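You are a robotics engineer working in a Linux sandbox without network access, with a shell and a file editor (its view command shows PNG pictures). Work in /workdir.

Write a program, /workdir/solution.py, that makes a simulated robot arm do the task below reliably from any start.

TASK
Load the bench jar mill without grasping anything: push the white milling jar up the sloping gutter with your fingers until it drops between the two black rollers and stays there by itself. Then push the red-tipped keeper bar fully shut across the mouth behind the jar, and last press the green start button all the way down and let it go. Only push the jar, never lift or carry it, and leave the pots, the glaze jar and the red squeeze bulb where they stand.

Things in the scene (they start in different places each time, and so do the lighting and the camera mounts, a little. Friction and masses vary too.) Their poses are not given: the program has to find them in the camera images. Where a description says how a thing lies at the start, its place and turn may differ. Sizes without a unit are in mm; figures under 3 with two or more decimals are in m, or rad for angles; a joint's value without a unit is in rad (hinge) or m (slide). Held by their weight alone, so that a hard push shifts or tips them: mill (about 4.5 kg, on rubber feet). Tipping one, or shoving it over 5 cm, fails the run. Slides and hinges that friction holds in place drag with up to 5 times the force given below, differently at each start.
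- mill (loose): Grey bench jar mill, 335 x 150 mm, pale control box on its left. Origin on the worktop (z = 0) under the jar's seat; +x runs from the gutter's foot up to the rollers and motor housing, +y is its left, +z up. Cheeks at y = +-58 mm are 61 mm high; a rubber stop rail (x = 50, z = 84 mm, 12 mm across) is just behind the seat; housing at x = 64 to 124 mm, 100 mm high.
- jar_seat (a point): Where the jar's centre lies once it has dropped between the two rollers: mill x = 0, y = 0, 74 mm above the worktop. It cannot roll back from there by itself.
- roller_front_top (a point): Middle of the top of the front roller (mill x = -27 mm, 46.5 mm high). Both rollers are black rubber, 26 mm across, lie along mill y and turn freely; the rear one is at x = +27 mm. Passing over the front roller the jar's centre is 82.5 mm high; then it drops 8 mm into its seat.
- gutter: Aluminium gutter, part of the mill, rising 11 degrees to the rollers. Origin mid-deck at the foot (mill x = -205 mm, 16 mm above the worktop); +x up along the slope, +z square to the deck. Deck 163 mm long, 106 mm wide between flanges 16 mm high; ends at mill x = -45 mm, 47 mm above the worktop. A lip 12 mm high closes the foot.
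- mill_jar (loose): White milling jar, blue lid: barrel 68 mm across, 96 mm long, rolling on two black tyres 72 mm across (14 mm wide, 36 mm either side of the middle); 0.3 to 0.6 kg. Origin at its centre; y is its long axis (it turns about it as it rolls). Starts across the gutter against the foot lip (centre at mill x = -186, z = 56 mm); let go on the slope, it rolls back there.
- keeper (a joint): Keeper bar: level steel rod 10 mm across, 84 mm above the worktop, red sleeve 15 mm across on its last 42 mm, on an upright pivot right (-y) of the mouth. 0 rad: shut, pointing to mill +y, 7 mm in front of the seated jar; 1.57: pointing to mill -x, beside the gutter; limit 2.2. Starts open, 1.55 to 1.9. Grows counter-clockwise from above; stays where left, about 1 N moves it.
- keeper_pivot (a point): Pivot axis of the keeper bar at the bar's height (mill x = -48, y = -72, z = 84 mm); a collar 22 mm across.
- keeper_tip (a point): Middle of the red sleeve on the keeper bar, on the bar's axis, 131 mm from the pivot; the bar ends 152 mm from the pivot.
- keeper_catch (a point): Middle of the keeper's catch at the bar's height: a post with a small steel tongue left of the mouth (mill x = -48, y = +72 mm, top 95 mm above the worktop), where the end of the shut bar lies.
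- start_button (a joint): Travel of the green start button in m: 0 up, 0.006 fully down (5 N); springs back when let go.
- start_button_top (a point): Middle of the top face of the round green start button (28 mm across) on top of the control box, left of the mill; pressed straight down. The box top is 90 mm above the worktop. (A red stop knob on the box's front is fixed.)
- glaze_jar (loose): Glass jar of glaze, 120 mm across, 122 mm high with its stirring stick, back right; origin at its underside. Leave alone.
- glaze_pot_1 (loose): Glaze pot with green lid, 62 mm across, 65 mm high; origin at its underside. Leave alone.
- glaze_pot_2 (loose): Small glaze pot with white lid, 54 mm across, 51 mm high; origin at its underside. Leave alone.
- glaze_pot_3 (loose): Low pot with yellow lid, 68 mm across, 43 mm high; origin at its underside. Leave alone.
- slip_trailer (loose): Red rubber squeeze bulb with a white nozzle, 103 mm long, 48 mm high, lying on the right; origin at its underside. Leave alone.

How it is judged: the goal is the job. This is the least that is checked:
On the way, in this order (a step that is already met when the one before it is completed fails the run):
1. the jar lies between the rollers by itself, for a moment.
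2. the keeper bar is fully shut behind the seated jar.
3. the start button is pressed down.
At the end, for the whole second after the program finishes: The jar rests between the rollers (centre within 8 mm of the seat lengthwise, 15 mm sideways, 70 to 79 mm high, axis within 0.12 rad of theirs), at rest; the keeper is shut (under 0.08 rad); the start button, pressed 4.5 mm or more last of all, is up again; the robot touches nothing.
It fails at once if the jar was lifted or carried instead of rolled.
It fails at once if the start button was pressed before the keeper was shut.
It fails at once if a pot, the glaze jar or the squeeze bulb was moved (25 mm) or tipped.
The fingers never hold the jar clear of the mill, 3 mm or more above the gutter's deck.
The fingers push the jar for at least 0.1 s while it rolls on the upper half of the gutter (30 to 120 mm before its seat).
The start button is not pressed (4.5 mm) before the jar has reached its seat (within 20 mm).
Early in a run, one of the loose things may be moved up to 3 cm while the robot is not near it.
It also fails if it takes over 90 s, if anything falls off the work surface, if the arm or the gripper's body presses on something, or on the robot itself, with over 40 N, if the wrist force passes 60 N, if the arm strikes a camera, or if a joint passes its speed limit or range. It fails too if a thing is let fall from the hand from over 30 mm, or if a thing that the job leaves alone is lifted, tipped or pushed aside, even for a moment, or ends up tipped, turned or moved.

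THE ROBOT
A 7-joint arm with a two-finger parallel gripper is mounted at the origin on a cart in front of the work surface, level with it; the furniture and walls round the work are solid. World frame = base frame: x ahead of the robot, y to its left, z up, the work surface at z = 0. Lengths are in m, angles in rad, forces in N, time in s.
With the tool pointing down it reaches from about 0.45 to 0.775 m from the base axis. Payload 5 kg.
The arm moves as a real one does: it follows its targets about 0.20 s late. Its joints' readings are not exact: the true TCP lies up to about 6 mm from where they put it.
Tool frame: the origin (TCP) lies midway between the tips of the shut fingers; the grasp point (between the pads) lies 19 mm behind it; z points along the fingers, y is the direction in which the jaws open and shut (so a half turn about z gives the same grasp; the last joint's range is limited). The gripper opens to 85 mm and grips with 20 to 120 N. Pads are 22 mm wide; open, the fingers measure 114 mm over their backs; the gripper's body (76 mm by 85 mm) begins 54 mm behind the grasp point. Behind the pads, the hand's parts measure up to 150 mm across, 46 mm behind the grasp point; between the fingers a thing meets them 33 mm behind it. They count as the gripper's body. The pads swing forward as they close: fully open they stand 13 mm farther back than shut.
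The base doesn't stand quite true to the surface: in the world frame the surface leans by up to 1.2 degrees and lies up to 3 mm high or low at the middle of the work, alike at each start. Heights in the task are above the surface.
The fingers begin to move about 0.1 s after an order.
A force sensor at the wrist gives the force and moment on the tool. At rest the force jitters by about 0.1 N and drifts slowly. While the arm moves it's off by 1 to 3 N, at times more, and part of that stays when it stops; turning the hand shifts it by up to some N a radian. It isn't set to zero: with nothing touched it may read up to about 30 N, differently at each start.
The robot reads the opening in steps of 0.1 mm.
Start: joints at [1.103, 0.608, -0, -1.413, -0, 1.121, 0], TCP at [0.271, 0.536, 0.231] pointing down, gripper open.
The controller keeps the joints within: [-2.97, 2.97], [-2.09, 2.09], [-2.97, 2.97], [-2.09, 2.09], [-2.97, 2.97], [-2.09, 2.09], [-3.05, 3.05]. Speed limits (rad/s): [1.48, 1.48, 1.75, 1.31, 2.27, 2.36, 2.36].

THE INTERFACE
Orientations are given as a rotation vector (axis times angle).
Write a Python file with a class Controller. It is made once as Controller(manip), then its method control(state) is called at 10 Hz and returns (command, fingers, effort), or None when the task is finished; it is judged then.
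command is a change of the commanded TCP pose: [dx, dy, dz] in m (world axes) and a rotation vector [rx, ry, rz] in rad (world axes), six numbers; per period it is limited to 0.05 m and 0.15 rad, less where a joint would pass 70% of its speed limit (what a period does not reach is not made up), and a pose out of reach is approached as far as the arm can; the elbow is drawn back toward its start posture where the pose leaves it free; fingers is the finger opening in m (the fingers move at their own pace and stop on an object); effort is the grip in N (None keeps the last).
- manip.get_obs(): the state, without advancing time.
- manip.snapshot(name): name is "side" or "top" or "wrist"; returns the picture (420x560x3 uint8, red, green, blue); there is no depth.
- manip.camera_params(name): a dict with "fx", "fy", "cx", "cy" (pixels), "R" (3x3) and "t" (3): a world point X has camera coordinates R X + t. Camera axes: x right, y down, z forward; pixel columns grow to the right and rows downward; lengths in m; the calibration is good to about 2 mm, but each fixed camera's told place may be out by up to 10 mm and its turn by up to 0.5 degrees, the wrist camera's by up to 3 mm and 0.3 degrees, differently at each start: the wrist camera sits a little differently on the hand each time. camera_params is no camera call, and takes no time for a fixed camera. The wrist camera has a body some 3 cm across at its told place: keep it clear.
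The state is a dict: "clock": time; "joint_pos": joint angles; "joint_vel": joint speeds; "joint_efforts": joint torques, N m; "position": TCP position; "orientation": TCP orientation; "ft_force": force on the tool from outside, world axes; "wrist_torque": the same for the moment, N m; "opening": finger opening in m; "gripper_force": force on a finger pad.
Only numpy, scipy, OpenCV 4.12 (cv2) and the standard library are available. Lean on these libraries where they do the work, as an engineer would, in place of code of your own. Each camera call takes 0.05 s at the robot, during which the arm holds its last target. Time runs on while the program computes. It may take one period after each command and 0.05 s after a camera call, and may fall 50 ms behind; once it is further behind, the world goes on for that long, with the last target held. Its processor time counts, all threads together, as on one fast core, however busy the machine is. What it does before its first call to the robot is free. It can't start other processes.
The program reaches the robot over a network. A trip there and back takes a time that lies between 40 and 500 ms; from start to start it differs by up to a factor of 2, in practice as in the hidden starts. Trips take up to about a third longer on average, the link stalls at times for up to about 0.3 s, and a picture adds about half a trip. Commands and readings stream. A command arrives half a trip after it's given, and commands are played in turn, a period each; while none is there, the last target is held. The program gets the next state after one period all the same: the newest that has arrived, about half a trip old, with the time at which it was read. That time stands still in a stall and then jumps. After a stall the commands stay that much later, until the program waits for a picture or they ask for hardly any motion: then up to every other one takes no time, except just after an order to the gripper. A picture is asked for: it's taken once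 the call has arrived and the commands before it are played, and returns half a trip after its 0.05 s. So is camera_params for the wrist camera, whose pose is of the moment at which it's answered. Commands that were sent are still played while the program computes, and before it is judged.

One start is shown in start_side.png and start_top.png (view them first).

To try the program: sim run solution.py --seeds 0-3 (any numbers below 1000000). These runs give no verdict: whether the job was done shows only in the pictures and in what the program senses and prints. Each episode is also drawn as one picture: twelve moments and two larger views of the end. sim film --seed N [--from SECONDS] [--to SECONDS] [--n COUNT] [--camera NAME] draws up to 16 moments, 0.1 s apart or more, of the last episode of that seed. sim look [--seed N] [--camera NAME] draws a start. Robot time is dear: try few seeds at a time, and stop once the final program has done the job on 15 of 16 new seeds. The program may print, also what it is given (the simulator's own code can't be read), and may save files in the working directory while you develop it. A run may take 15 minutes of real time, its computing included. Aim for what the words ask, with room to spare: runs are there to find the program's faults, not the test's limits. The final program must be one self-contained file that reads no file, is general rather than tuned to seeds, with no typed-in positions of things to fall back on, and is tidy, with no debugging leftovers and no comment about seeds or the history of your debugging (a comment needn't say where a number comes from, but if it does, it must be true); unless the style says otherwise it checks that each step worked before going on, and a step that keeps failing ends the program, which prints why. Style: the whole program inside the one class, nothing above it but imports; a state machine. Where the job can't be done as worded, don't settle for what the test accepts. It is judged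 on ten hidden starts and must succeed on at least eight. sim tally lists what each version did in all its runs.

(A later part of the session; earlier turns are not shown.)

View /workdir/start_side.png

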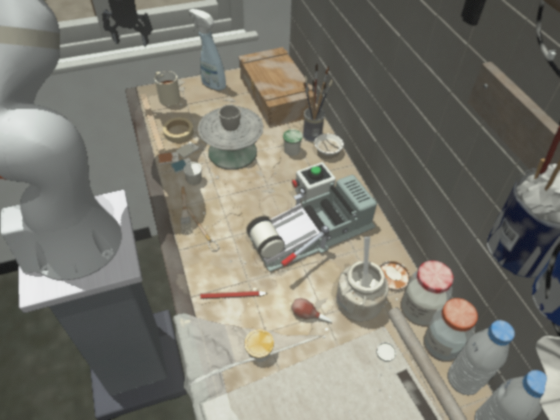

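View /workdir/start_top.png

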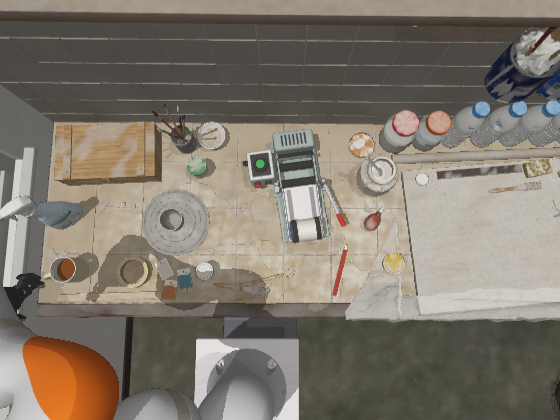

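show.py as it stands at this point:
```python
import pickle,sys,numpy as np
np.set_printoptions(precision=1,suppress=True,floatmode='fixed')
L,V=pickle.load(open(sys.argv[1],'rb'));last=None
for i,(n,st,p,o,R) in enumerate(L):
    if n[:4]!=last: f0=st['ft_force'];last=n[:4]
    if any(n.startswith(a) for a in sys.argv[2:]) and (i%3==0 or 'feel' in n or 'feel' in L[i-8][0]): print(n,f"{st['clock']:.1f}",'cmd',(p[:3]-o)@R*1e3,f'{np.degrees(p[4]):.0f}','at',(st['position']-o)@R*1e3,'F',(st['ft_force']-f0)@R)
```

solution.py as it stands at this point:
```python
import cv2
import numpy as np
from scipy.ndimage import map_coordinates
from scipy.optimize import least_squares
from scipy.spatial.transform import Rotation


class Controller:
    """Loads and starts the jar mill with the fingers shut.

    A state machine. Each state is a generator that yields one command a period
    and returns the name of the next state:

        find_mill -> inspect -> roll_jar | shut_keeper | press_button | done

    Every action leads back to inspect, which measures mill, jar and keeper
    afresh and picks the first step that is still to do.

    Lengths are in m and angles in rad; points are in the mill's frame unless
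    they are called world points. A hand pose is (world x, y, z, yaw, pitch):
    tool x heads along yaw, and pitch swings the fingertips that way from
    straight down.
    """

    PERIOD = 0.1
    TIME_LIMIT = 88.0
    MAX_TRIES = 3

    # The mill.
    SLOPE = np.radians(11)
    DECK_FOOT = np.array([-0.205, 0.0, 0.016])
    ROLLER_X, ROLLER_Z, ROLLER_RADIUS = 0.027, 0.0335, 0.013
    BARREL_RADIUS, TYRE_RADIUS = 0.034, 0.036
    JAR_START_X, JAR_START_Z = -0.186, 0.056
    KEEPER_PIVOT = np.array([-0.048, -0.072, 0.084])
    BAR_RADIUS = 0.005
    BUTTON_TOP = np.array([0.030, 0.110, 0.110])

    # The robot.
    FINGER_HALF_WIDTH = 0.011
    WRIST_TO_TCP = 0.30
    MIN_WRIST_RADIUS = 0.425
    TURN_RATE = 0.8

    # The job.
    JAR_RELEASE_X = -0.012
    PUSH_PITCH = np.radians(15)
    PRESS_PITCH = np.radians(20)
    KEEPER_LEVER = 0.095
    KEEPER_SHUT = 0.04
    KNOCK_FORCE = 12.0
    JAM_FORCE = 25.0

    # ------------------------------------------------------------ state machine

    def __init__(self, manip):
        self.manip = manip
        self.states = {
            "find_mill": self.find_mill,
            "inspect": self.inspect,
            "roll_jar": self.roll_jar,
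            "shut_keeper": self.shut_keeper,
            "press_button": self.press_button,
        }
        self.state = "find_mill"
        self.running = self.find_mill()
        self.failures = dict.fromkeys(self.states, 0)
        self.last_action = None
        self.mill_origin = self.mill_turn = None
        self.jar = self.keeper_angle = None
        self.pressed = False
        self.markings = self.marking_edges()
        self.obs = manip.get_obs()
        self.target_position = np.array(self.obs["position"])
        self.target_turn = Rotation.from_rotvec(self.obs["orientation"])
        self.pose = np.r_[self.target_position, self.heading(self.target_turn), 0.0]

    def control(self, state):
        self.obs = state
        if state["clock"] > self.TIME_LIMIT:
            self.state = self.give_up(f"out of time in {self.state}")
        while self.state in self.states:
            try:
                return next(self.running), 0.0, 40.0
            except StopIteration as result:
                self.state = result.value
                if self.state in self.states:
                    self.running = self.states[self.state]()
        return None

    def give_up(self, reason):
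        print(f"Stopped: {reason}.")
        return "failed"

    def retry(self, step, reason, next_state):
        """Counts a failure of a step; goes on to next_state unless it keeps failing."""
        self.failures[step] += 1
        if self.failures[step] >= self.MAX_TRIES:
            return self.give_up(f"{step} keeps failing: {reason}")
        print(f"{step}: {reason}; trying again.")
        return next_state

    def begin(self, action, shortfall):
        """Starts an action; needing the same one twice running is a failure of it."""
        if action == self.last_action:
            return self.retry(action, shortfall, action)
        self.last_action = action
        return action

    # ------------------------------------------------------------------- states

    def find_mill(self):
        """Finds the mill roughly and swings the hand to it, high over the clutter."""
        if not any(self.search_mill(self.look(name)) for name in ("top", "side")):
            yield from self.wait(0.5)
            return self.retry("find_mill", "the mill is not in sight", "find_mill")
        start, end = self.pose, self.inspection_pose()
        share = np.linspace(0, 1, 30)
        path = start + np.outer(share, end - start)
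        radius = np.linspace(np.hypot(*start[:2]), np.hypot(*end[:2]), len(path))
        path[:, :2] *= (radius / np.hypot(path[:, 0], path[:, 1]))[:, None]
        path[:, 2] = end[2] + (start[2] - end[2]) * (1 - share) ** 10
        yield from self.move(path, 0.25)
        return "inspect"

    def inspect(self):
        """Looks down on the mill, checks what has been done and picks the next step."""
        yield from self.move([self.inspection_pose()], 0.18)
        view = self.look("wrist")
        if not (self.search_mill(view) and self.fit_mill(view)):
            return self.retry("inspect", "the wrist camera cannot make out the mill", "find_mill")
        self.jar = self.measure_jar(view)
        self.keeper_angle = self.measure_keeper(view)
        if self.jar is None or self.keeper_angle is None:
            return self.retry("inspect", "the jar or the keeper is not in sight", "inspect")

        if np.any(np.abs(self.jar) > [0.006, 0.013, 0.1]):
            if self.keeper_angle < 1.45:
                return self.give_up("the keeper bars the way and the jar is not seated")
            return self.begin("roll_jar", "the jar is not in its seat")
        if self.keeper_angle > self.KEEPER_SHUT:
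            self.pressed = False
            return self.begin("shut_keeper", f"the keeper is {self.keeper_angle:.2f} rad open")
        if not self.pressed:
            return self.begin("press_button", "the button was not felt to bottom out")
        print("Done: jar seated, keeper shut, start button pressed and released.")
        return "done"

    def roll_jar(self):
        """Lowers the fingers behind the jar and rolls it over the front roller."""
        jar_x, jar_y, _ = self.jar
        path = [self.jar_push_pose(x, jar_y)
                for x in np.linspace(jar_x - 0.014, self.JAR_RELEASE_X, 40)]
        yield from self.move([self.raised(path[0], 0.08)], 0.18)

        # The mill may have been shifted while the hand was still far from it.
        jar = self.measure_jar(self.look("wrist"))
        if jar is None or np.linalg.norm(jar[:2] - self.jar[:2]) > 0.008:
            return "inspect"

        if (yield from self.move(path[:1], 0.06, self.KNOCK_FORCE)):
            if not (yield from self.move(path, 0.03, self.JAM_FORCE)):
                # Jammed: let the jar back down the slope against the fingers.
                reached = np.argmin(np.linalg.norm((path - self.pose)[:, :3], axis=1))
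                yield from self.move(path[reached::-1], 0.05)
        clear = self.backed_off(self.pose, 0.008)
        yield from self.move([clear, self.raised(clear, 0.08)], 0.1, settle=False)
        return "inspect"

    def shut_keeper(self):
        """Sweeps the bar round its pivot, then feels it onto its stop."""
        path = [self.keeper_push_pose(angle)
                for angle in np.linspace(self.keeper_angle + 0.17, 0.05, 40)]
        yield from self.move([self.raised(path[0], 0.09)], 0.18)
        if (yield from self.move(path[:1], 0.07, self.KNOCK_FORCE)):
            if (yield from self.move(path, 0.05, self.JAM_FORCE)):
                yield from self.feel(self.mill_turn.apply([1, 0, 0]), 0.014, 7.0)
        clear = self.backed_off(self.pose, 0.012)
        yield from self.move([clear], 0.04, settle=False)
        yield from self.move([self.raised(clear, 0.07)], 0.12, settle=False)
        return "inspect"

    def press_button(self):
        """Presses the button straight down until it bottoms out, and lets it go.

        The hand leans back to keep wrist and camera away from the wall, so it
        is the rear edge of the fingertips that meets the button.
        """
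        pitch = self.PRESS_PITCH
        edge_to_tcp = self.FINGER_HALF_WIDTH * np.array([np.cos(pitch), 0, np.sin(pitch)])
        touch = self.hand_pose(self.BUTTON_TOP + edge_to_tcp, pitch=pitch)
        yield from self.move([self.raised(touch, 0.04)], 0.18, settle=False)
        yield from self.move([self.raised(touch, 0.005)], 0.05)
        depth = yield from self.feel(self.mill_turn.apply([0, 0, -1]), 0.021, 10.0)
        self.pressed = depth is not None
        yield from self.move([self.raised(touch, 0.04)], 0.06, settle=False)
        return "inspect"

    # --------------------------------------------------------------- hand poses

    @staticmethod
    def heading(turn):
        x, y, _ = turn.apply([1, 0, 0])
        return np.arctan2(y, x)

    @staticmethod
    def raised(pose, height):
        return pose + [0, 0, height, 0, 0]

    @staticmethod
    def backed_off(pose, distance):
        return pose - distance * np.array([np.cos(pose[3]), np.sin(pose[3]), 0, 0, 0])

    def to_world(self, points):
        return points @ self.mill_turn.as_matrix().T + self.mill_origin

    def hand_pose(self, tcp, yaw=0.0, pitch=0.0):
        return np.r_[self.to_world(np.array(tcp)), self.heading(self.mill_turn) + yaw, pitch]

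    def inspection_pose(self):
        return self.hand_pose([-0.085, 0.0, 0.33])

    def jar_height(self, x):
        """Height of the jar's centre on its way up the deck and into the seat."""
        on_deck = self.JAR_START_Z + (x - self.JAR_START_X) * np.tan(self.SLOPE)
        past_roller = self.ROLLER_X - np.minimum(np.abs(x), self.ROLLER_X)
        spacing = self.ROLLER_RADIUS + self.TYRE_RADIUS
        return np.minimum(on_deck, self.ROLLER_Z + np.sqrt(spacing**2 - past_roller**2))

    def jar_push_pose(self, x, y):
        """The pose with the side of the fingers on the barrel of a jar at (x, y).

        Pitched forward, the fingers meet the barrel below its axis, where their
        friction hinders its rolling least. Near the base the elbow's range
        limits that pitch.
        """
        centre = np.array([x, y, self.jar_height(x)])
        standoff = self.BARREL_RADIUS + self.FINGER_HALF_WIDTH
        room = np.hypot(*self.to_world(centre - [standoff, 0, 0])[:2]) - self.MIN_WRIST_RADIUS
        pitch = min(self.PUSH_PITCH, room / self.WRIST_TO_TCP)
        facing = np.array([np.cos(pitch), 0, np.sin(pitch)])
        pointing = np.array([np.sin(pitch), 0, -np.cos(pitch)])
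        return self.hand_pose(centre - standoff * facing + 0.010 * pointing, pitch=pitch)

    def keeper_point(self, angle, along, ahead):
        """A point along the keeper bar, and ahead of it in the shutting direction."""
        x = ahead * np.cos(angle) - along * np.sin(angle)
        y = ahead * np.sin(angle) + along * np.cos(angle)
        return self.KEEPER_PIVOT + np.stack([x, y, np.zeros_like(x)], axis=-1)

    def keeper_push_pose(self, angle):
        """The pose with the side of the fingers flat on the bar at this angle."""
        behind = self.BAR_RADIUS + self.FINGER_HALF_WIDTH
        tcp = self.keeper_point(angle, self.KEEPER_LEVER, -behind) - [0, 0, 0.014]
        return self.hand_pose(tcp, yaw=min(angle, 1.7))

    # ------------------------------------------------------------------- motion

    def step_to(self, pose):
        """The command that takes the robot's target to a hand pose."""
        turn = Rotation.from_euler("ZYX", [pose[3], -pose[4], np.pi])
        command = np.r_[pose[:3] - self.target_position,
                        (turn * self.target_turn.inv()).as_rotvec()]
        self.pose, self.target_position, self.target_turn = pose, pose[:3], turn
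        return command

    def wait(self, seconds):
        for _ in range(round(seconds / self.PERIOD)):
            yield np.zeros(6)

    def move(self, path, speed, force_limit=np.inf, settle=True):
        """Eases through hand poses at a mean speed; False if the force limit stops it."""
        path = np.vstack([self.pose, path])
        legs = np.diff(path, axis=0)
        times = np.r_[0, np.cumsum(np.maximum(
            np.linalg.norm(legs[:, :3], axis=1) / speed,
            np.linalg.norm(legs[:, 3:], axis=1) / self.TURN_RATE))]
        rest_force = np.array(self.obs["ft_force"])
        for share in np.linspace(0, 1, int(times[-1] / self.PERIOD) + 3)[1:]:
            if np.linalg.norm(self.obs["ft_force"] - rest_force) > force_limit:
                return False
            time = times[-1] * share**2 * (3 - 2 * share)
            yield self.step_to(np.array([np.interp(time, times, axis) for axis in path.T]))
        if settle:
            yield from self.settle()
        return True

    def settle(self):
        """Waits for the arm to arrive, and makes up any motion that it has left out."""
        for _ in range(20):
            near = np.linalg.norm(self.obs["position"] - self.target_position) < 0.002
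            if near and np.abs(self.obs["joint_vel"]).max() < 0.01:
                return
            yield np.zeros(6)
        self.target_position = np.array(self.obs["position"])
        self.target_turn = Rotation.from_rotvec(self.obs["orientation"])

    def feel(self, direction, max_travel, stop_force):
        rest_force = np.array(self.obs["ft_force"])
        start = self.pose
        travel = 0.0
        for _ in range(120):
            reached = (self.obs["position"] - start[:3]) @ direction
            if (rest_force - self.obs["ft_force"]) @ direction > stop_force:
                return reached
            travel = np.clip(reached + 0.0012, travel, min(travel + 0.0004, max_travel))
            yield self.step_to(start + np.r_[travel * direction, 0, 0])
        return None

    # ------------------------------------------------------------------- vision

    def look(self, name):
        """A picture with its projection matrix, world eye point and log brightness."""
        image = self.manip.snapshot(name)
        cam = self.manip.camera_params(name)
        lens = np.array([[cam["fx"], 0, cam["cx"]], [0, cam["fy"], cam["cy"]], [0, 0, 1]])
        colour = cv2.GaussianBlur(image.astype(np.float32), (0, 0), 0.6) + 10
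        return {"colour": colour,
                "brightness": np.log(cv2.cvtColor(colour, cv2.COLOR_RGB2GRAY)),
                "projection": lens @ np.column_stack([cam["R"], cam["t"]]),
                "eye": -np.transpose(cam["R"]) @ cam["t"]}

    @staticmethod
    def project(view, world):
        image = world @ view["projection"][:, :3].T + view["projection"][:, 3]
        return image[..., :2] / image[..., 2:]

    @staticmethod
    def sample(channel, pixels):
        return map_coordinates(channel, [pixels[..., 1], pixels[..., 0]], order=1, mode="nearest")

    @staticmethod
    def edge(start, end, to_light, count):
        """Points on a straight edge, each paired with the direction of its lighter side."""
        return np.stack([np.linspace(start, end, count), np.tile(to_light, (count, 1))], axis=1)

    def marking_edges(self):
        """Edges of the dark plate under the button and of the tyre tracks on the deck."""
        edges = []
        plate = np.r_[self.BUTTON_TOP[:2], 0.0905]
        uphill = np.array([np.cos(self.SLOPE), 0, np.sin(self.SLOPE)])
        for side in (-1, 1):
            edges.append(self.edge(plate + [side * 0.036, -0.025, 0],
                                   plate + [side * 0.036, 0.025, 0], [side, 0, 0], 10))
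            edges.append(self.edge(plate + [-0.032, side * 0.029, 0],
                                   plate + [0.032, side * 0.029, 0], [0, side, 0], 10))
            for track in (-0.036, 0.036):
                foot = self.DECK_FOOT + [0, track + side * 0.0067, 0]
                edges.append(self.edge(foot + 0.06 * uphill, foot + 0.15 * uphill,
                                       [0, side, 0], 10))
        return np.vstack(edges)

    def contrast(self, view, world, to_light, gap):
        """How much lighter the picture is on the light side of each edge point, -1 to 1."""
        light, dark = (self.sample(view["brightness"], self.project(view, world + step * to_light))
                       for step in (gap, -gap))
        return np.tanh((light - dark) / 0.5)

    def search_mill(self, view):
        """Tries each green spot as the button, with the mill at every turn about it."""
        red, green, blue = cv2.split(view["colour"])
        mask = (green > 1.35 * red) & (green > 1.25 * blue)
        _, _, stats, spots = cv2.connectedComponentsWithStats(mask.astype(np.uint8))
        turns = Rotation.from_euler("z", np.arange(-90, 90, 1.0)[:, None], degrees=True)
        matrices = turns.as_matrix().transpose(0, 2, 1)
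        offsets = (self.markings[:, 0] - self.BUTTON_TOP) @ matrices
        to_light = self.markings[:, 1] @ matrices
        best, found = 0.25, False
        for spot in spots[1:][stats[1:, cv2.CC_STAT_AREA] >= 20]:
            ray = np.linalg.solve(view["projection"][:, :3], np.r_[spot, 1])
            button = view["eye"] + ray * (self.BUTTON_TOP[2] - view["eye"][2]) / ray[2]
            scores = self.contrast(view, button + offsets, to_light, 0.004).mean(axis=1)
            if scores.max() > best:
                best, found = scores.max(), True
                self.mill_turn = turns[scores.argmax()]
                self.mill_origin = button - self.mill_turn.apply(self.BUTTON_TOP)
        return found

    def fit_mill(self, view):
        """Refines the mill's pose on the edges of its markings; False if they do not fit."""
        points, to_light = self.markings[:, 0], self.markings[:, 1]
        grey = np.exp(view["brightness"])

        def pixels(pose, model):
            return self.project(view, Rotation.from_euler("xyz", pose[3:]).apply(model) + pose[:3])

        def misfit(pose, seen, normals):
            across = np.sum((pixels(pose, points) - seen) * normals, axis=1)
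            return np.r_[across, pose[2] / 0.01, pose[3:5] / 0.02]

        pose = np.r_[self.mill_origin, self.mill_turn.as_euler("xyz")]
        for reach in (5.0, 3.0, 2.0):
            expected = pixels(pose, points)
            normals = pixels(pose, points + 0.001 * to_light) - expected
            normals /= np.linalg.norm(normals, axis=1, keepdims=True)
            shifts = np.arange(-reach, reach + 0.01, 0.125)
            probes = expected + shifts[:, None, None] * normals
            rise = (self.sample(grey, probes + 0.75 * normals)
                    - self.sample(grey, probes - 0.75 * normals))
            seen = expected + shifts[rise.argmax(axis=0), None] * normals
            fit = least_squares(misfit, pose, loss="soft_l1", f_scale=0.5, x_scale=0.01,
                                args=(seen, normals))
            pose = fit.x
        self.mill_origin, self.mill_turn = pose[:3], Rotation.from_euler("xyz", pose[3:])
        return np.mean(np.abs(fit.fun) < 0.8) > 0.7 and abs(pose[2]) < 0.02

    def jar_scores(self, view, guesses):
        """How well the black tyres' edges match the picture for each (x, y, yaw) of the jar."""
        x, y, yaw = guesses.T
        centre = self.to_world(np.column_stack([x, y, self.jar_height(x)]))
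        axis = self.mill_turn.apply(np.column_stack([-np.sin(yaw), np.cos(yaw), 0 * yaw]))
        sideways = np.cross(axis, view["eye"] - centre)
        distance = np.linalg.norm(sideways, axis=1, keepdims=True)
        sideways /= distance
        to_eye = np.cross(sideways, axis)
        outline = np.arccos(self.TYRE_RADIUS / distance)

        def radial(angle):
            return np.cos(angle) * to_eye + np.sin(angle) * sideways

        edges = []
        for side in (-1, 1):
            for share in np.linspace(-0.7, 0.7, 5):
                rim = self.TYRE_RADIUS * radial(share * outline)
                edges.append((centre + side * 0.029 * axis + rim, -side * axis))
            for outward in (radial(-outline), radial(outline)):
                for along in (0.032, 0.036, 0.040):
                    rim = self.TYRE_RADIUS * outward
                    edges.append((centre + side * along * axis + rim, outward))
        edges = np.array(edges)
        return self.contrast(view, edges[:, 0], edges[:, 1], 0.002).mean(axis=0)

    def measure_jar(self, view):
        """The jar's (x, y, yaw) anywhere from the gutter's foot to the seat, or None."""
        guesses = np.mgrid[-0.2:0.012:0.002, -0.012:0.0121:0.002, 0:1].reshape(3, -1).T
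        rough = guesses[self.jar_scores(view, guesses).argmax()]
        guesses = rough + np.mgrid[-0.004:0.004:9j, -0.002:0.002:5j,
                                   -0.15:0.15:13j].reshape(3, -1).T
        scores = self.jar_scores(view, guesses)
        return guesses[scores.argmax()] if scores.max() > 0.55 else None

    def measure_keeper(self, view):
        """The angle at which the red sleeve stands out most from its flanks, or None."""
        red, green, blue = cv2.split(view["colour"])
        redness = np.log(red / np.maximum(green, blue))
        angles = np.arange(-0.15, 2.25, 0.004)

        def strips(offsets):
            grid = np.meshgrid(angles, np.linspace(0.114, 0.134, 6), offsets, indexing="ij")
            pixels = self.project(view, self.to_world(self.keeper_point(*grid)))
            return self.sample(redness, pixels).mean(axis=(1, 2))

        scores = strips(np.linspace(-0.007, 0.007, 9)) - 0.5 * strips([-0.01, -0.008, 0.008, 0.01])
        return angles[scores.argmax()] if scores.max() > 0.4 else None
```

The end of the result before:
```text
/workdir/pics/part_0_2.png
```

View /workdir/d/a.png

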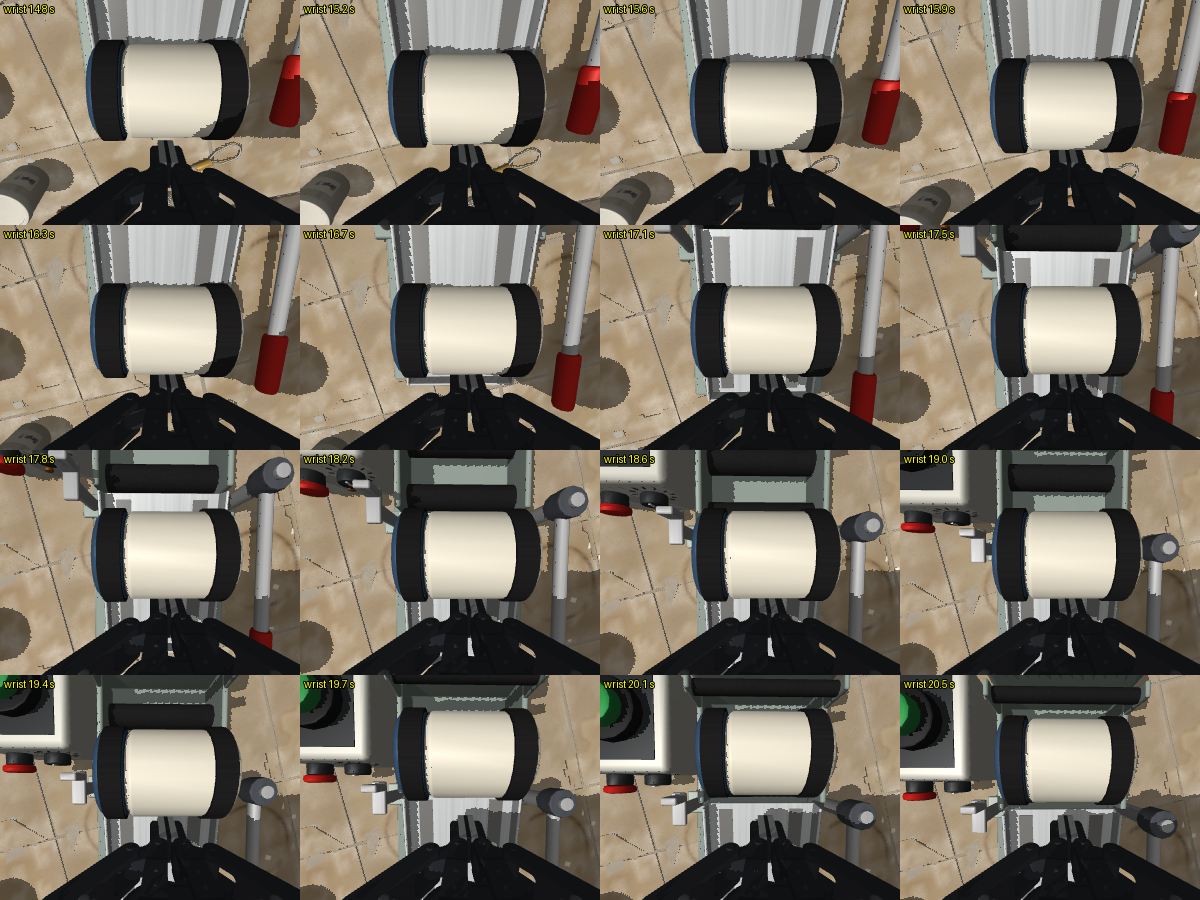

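```bash
cd /workdir; python3 - <<'E'
s=open('solution.py').read()
def rep(a,b):
    global s
    assert s.count(a)==1,a
    s=s.replace(a,b)
rep('''self.jar[:2]) > 0.008''','''self.jar[:2]) > 0.006''')
rep('''        path = [self.keeper_push_pose(angle)
                for angle in np.linspace(self.keeper_angle + 0.17, 0.05, 40)]
''','''        # Read now: the hand is free, and turned as it will be at the end of the sweep.
        free_force = np.array(self.obs["ft_force"])
        path = [self.keeper_push_pose(angle)
                for angle in np.linspace(self.keeper_angle + 0.13, 0.07, 40)]
''')
rep('''[1, 0, 0]), 0.014, 7.0)''','''[1, 0, 0]), 0.016, free_force)''')
rep('''        yield from self.move([self.raised(touch, 0.005)], 0.05)
        depth = yield from self.feel(self.mill_turn.apply([0, 0, -1]), 0.021, 10.0)
        self.pressed = depth is not None
''','''        yield from self.move([self.raised(touch, 0.007)], 0.05)
        travel, force = yield from self.feel(self.mill_turn.apply([0, 0, -1]), 0.023,
                                             np.array(self.obs["ft_force"]))
        bottomed_out = force[-1] > self.STOP_FORCE
        self.pressed = bottomed_out and np.ptp(travel[force > self.TOUCH_FORCE]) > 0.0045
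''')
rep('''    KNOCK_FORCE = 12.0
''','''    TOUCH_FORCE = 0.8
    STOP_FORCE = 10.5
    KNOCK_FORCE = 12.0
''')
rep('''    TURN_RATE = 0.8
''','''    TURN_RATE = 0.8
    FEEL_LEAD = 0.0013
''')
rep("min(angle, 1.7)","min(angle, 2.0)")
rep('''        return self.hand_pose([-0.085, 0.0, 0.33])''','''        """High over the gutter, a little farther left after each look that failed."""
        return self.hand_pose([-0.085, 0.03 * self.failures["inspect"], 0.33])''')
rep('''> force_limit:
                return False''','''> force_limit:
                contact = np.r_[self.obs["position"], self.pose[3:]]
                yield from self.move([contact], 0.15, settle=False)
                return False''')
a=s.index('    def feel(');b=s.index('    # ------------------------------------------------------------------- vision')
s=s[:a]+'''    def feel(self, direction, max_travel, free_force):
        """Creeps on until it meets a hard stop; returns the travels and forces read.

        The target stays within FEEL_LEAD of the last position read, which bounds
        the force however late the readings come.
        """
        start, ordered, readings = self.pose, 0.0, []
        for _ in range(150):
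            travel = (self.obs["position"] - start[:3]) @ direction
            force = (free_force - self.obs["ft_force"]) @ direction
            readings.append((travel, force))
            if force > self.STOP_FORCE or travel > max_travel:
                break
            ordered = np.clip(travel + self.FEEL_LEAD, ordered, ordered + 0.0005)
            yield self.step_to(start + np.r_[ordered * direction, 0, 0])
        return np.transpose(readings)

'''+s[b:]
rep("best, found = 0.25","best, found = 0.35")
rep("with the mill at every turn about it","turning the mill about it")
open('solution.py','w').write(s)
w=open('wrap.txt').read().replace("print('   feel',r)","print('   feel n',r.shape[1],'travel %.1f'%(r[0,-1]*1e3),'F0 %.1f med %.1f end %.1f'%(r[1,0],np.median(r[1]),r[1,-1]),'stroke %.1f'%(1e3*np.ptp(r[0][r[1]>.8])))")
w=w.replace("print(n);","print(n,'maxq',np.abs([l[1]['joint_pos'] for l in s.log]).max(0).round(2),'rollF',np.ptp([l[1]['ft_force'] for l in s.log if l[0]=='roll_jar'],axis=0).round(1));")
open('wrap.txt','w').write(w)
E
python3 - <<'E'
import pickle,sys;sys.path.insert(0,'/workdir')
from solution import Controller
o=pickle.load(open('/workdir/d/p0.pkl','rb'))
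class M:
    def get_obs(s): return o['st']
    def snapshot(s,n): return o[n][0]
    def camera_params(s,n): return o[n][1]
c=Controller(M())
for n in ('side','top','wrist'): print(n,c.search_mill(c.look(n)),c.mill_origin)
E
cat solution.py wrap.txt > dbg.py; for s in 35 20 11; do sim run dbg.py --seeds $s; done
```

```text
side True [ 6.72459359e-01 -1.40122803e-01 -1.11022302e-16]
top True [ 6.66700691e-01 -1.12074241e-01  9.71445147e-17]
wrist False [ 6.66700691e-01 -1.12074241e-01  9.71445147e-17]
seed 35: ran (60.08 s, 0.1 s of it while the program computed)
  peaks (forces smoothed over 0.04 s; joint_speed as a share of its limit): {'wrist_N': 21.22, 'joint_speed': 0.51}
  printed:
    8.3 inspect mill [ 0.6594 -0.2055 -0.006 ] [-0.0058 -0.0083  0.2784] jar [-0.185 -0.005  0.025] [0.932]
       keeper 1.878000000000002
    11.5 roll_jar mill [ 0.6594 -0.2055 -0.006 ] [-0.0058 -0.0083  0.2784] jar [-0.185 -0.005  0.   ] [0.9772]
    24.5 inspect mill [ 0.6596 -0.2056 -0.005 ] [-0.0058 -0.016   0.2763] jar [ 0.    -0.006  0.   ] [0.9601]
       keeper 1.882000000000002
       feel n 41 travel 7.6 F0 0.8 med 1.4 end 10.6 stroke 7.7
    46.2 inspect mill [ 0.6591 -0.2057 -0.0052] [-0.0068 -0.009   0.2768] jar [ 0.    -0.006  0.   ] [0.9601]
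       keeper 0.0020000000000001406
       feel n 52 travel 10.8 F0 0.0 med 2.2 end 11.8 stroke 6.7
    57.9 inspect mill [ 0.6595 -0.2057 -0.0048] [-0.0058 -0.0174  0.2766] jar [ 0.    -0.006  0.   ] [0.9545]
       keeper -0.001999999999999863
    Done: jar seated, keeper shut, start button pressed and released.
    d/run_3274.pkl maxq [1.1  0.98 0.25 1.94 0.3  1.37 2.82] rollF [4.5 2.2 3.1]
seed 35 drawn, picture: /workdir/pics/film_4_35.png
1 run
seed 20: ran (60.03 s, 0.08 s of it while the program computed)
  peaks (forces smoothed over 0.04 s; joint_speed as a share of its limit): {'wrist_N': 19.81, 'joint_speed': 0.51}
  printed:
    7.9 inspect mill [ 0.6058 -0.1488 -0.0001] [-0.0072  0.002   0.0216] jar [-0.185 -0.004  0.   ] [0.687]
       keeper 1.906000000000002
    10.7 roll_jar mill [ 0.6058 -0.1488 -0.0001] [-0.0072  0.002   0.0216] jar [-0.185 -0.005  0.   ] [0.772]
    23.0 inspect mill [ 0.6059 -0.1486  0.    ] [-0.0066 -0.0008  0.0206] jar [ 0.    -0.005  0.   ] [0.7746]
       keeper 1.906000000000002
       feel n 46 travel 6.5 F0 2.6 med 3.8 end 11.4 stroke 6.7
    45.4 inspect mill [ 0.6058 -0.1484 -0.0012] [-0.0054  0.0036  0.0232] jar [-0.001 -0.005  0.   ] [0.7692]
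       keeper 0.0020000000000001406
       feel n 61 travel 13.8 F0 0.0 med 0.4 end 11.7 stroke 6.6
    58.0 inspect mill [ 0.6057 -0.1487 -0.0002] [-0.008   0.0002  0.0209] jar [ 0.    -0.005  0.   ] [0.7724]
       keeper -0.001999999999999863
    Done: jar seated, keeper shut, start button pressed and released.
    d/run_9403.pkl maxq [1.1  0.76 0.29 2.06 0.29 1.31 2.52] rollF [12.3  2.3 10.9]
seed 20 drawn, picture: /workdir/pics/film_5_20.png
1 run
seed 11: ran (54.67 s, 0.07 s of it while the program computed)
  peaks (forces smoothed over 0.04 s; joint_speed as a share of its limit): {'wrist_N': 18.89, 'joint_speed': 0.49}
  printed:
    7.4 inspect mill [ 0.6165 -0.0674 -0.0017] [-0.0151  0.004  -0.2754] jar [-0.186  0.001  0.   ] [0.9717]
       keeper 1.6020000000000016
    10.1 roll_jar mill [ 0.6165 -0.0674 -0.0017] [-0.0151  0.004  -0.2754] jar [-0.187  0.001  0.   ] [0.9323]
    22.4 inspect mill [ 0.6166 -0.0676 -0.0017] [-0.0179  0.0004 -0.2768] jar [0.    0.003 0.   ] [0.9546]
       keeper 1.6020000000000016
       feel n 39 travel 8.7 F0 3.5 med 3.8 end 11.6 stroke 8.9
    41.7 inspect mill [ 0.6166 -0.0675 -0.002 ] [-0.017   0.0026 -0.2754] jar [0.    0.003 0.   ] [0.9568]
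       keeper -0.001999999999999863
       feel n 49 travel 11.0 F0 0.0 med 2.3 end 12.2 stroke 6.6
    52.8 inspect mill [ 0.6167 -0.0677 -0.002 ] [-0.02    0.0017 -0.2759] jar [0.    0.003 0.   ] [0.9485]
       keeper 0.0020000000000001406
    Done: jar seated, keeper shut, start button pressed and released.
    d/run_9797.pkl maxq [1.1  0.79 0.33 2.06 0.26 1.3  1.68] rollF [14.2  6.3 13.9]
seed 11 drawn, picture: /workdir/pics/film_6_11.png
1 run
```

```bash
cd /workdir; python3 show.py d/run_9403.pkl roll | tail -32;python3 show.py d/run_9797.pkl roll | tail -32; f=$(sim film --seed 35 --from 28 --to 35 --n 6 --camera side | grep -o '/workdir.*png'); cp $f d/a.png
```

View /workdir/d/a.png

```text
roll_jar 11.5 cmd [-244.9   -4.5  114.0] -6 at [-244.9   -4.6  128.0] F [ 0.4  0.2 -0.7]
roll_jar 11.8 cmd [-244.9   -4.3   92.0] -6 at [-244.9   -4.6  121.9] F [-0.0  1.2 -0.0]
roll_jar 12.1 cmd [-244.8   -4.1   68.8] -6 at [-244.8   -4.4  104.9] F [ 0.5  0.6 -0.4]
roll_jar 12.4 cmd [-244.8   -4.0   51.9] -6 at [-244.7   -4.3   83.3] F [ 0.2 -0.2 -1.7]
roll_jar 12.7 cmd [-244.8   -4.0   48.0] -6 at [-244.8   -4.1   62.7] F [ 0.5 -0.2 -1.9]
roll_jar 13.0 cmd [-244.8   -4.0   48.0] -6 at [-244.8   -4.0   50.1] F [ 0.4  0.3 -1.1]
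roll_jar 13.3 cmd [-244.3   -4.0   48.1] -6 at [-244.8   -4.0   48.2] F [ 0.2  0.4 -0.7]
roll_jar 13.6 cmd [-241.6   -4.0   48.2] -5 at [-244.7   -4.0   48.0] F [-0.1  0.2 -0.7]
roll_jar 13.9 cmd [-237.0   -4.0   48.5] -4 at [-243.4   -4.0   48.1] F [ 0.1  0.5 -1.1]
roll_jar 14.2 cmd [-230.5   -4.0   48.8] -3 at [-240.0   -4.0   48.3] F [ 0.1 -0.2 -0.8]
roll_jar 14.5 cmd [-222.5   -4.0   49.3] -2 at [-234.7   -4.0   48.6] F [ 0.2  0.7 -0.8]
roll_jar 14.8 cmd [-213.0   -4.0   49.8] -0 at [-228.4   -3.9   48.9] F [-8.5 -0.1  5.9]
roll_jar 15.1 cmd [-202.4   -4.0   50.3] 1 at [-220.8   -3.9   49.3] F [-6.8 -0.3  5.1]
roll_jar 15.4 cmd [-190.9   -4.0   51.0] 3 at [-209.8   -3.9   49.9] F [-5.9  0.3  4.8]
roll_jar 15.7 cmd [-178.6   -4.0   51.7] 6 at [-199.1   -3.9   50.5] F [-4.7 -0.2  2.1]
roll_jar 16.0 cmd [-165.9   -4.0   52.4] 8 at [-187.2   -3.9   51.1] F [-4.7  0.0  1.9]
roll_jar 16.3 cmd [-152.8   -4.0   53.1] 10 at [-174.4   -3.9   51.8] F [-5.3  0.0  2.4]
roll_jar 16.6 cmd [-139.7   -4.0   53.9] 12 at [-162.2   -3.9   52.5] F [-3.9 -0.5  2.3]
roll_jar 16.9 cmd [-126.8   -4.0   54.7] 14 at [-148.4   -3.9   53.3] F [-3.9 -0.4  2.4]
roll_jar 17.2 cmd [-114.3   -4.0   56.6] 15 at [-135.7   -3.9   54.0] F [-4.0  0.5  2.6]
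roll_jar 17.5 cmd [-102.4   -4.0   58.9] 15 at [-122.9   -3.9   55.1] F [-4.2 -0.1  2.1]
roll_jar 17.8 cmd [-91.4  -4.0  61.0] 15 at [-110.2   -4.0   57.3] F [-3.8 -0.2  1.8]
roll_jar 18.1 cmd [-81.2  -4.0  61.2] 15 at [-98.7  -4.0  59.6] F [-4.0 -0.2  2.1]
roll_jar 18.4 cmd [-72.1  -4.0  61.2] 15 at [-88.6  -4.0  61.0] F [-1.4 -0.2  0.6]
roll_jar 18.7 cmd [-64.6  -4.0  61.0] 15 at [-77.9  -4.0  61.2] F [-0.9 -0.2  1.2]
roll_jar 19.0 cmd [-58.7  -4.0  60.3] 15 at [-69.6  -4.0  61.2] F [-0.1  0.2  0.7]
roll_jar 19.3 cmd [-54.8  -4.0  59.4] 15 at [-62.6  -4.0  60.8] F [-0.4  0.2  0.5]
roll_jar 19.6 cmd [-53.0  -4.0  58.9] 15 at [-57.6  -4.0  60.0] F [-0.2  0.2  1.3]
roll_jar 19.9 cmd [-52.9  -4.0  58.8] 15 at [-54.1  -4.0  59.2] F [-0.6  0.3  0.9]
roll_jar 20.2 cmd [-60.9  -4.0  60.0] 15 at [-53.0  -4.0  58.9] F [-0.8  0.5  0.8]
roll_jar 20.5 cmd [-61.0  -4.3  94.8] 15 at [-54.1  -4.0  58.9] F [-0.1  0.3  0.8]
roll_jar 20.8 cmd [-61.0  -4.5 129.7] 15 at [-60.2  -4.1  72.2] F [-1.0  0.6 -0.9]
roll_jar 11.1 cmd [-246.2    0.3   93.9] -8 at [-246.2   -0.1  122.4] F [ 0.8 -0.3  0.8]
roll_jar 11.4 cmd [-246.1    0.7   70.6] -8 at [-246.1    0.2  104.9] F [0.0 0.1 0.6]
roll_jar 11.7 cmd [-246.0    0.9   53.8] -8 at [-246.0    0.6   81.4] F [ 1.4  0.4 -0.4]
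roll_jar 12.0 cmd [-246.0    1.0   49.9] -8 at [-246.0    0.8   61.7] F [0.6 1.1 0.1]
roll_jar 12.3 cmd [-246.0    1.0   49.9] -8 at [-246.0    1.0   51.7] F [ 0.8 -0.2  0.2]
roll_jar 12.6 cmd [-245.5    1.0   49.9] -8 at [-246.0    1.0   50.0] F [ 0.7 -0.0  0.2]
roll_jar 12.9 cmd [-242.8    1.0   50.0] -8 at [-245.8    1.0   49.9] F [1.0 0.2 0.3]
roll_jar 13.1 cmd [-238.1    1.0   50.3] -7 at [-244.8    1.0   50.0] F [0.4 0.2 0.6]
roll_jar 13.5 cmd [-231.6    1.0   50.6] -6 at [-240.9    1.0   50.1] F [ 0.5 -0.2  0.4]
roll_jar 13.8 cmd [-223.5    1.0   50.9] -4 at [-235.8    1.0   50.4] F [-0.0  0.6  0.1]
roll_jar 14.1 cmd [-214.0    1.0   51.4] -3 at [-229.4    0.9   50.7] F [-13.6   1.2  11.6]
roll_jar 14.4 cmd [-203.4    1.0   51.9] -1 at [-220.9    1.0   51.0] F [-7.7  0.0  5.3]
roll_jar 14.7 cmd [-191.8    1.0   52.4] 1 at [-210.9    1.0   51.5] F [-7.3  0.6  5.7]
roll_jar 15.0 cmd [-179.5    1.0   53.0] 4 at [-200.1    1.0   52.0] F [-5.2  0.6  4.3]
roll_jar 15.3 cmd [-166.6    1.0   53.7] 6 at [-188.1    1.0   52.5] F [-5.2  0.1  2.7]
roll_jar 15.6 cmd [-153.5    1.0   54.3] 8 at [-177.8    1.0   53.0] F [-4.9  0.9  2.4]
roll_jar 15.9 cmd [-140.3    1.0   55.0] 11 at [-165.1    1.0   53.6] F [-4.6 -0.5  2.3]
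roll_jar 16.2 cmd [-127.3    1.0   55.7] 13 at [-152.4    1.0   54.3] F [-4.0  1.2  1.6]
roll_jar 16.5 cmd [-114.6    1.0   56.5] 15 at [-139.2    1.0   55.0] F [-5.2 -0.3  1.1]
roll_jar 16.8 cmd [-102.7    1.0   58.8] 15 at [-126.2    1.0   55.7] F [-4.9 -0.2  0.2]
roll_jar 17.1 cmd [-91.6   1.0  61.0] 15 at [-113.7    0.9   56.8] F [-4.9 -0.0 -0.0]
roll_jar 17.4 cmd [-81.3   1.0  61.2] 15 at [-101.5    1.0   59.0] F [-4.4 -0.1  0.2]
roll_jar 17.7 cmd [-72.2   1.0  61.2] 15 at [-90.7   1.0  60.8] F [-2.4 -0.4  0.1]
roll_jar 18.0 cmd [-64.7   1.0  61.0] 15 at [-80.3   1.0  61.2] F [-1.1 -0.2 -0.9]
roll_jar 18.3 cmd [-58.8   1.0  60.3] 15 at [-71.5   1.0  61.2] F [-1.5 -0.1 -1.0]
roll_jar 18.5 cmd [-54.9   1.0  59.4] 15 at [-65.0   1.0  61.0] F [-1.1 -0.2 -0.1]
roll_jar 18.9 cmd [-53.0   1.0  58.9] 15 at [-58.4   1.0  60.2] F [-0.9  0.3 -0.4]
roll_jar 19.2 cmd [-52.9   1.0  58.8] 15 at [-54.9   1.0  59.4] F [-1.2  0.2 -0.3]
roll_jar 19.5 cmd [-55.3   1.0  58.8] 15 at [-53.1   1.0  58.9] F [-1.3  0.3 -0.5]
roll_jar 19.8 cmd [-61.0   0.7  81.8] 15 at [-53.1   1.1  58.9] F [-0.8  0.2 -0.6]
roll_jar 20.0 cmd [-61.1   0.1 119.8] 15 at [-58.9   0.9  62.3] F [-1.7 -0.1 -2.3]
roll_jar 20.3 cmd [-61.2  -0.2 138.8] 15 at [-60.7   0.5  93.2] F [-1.6  0.0 -0.4]
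```

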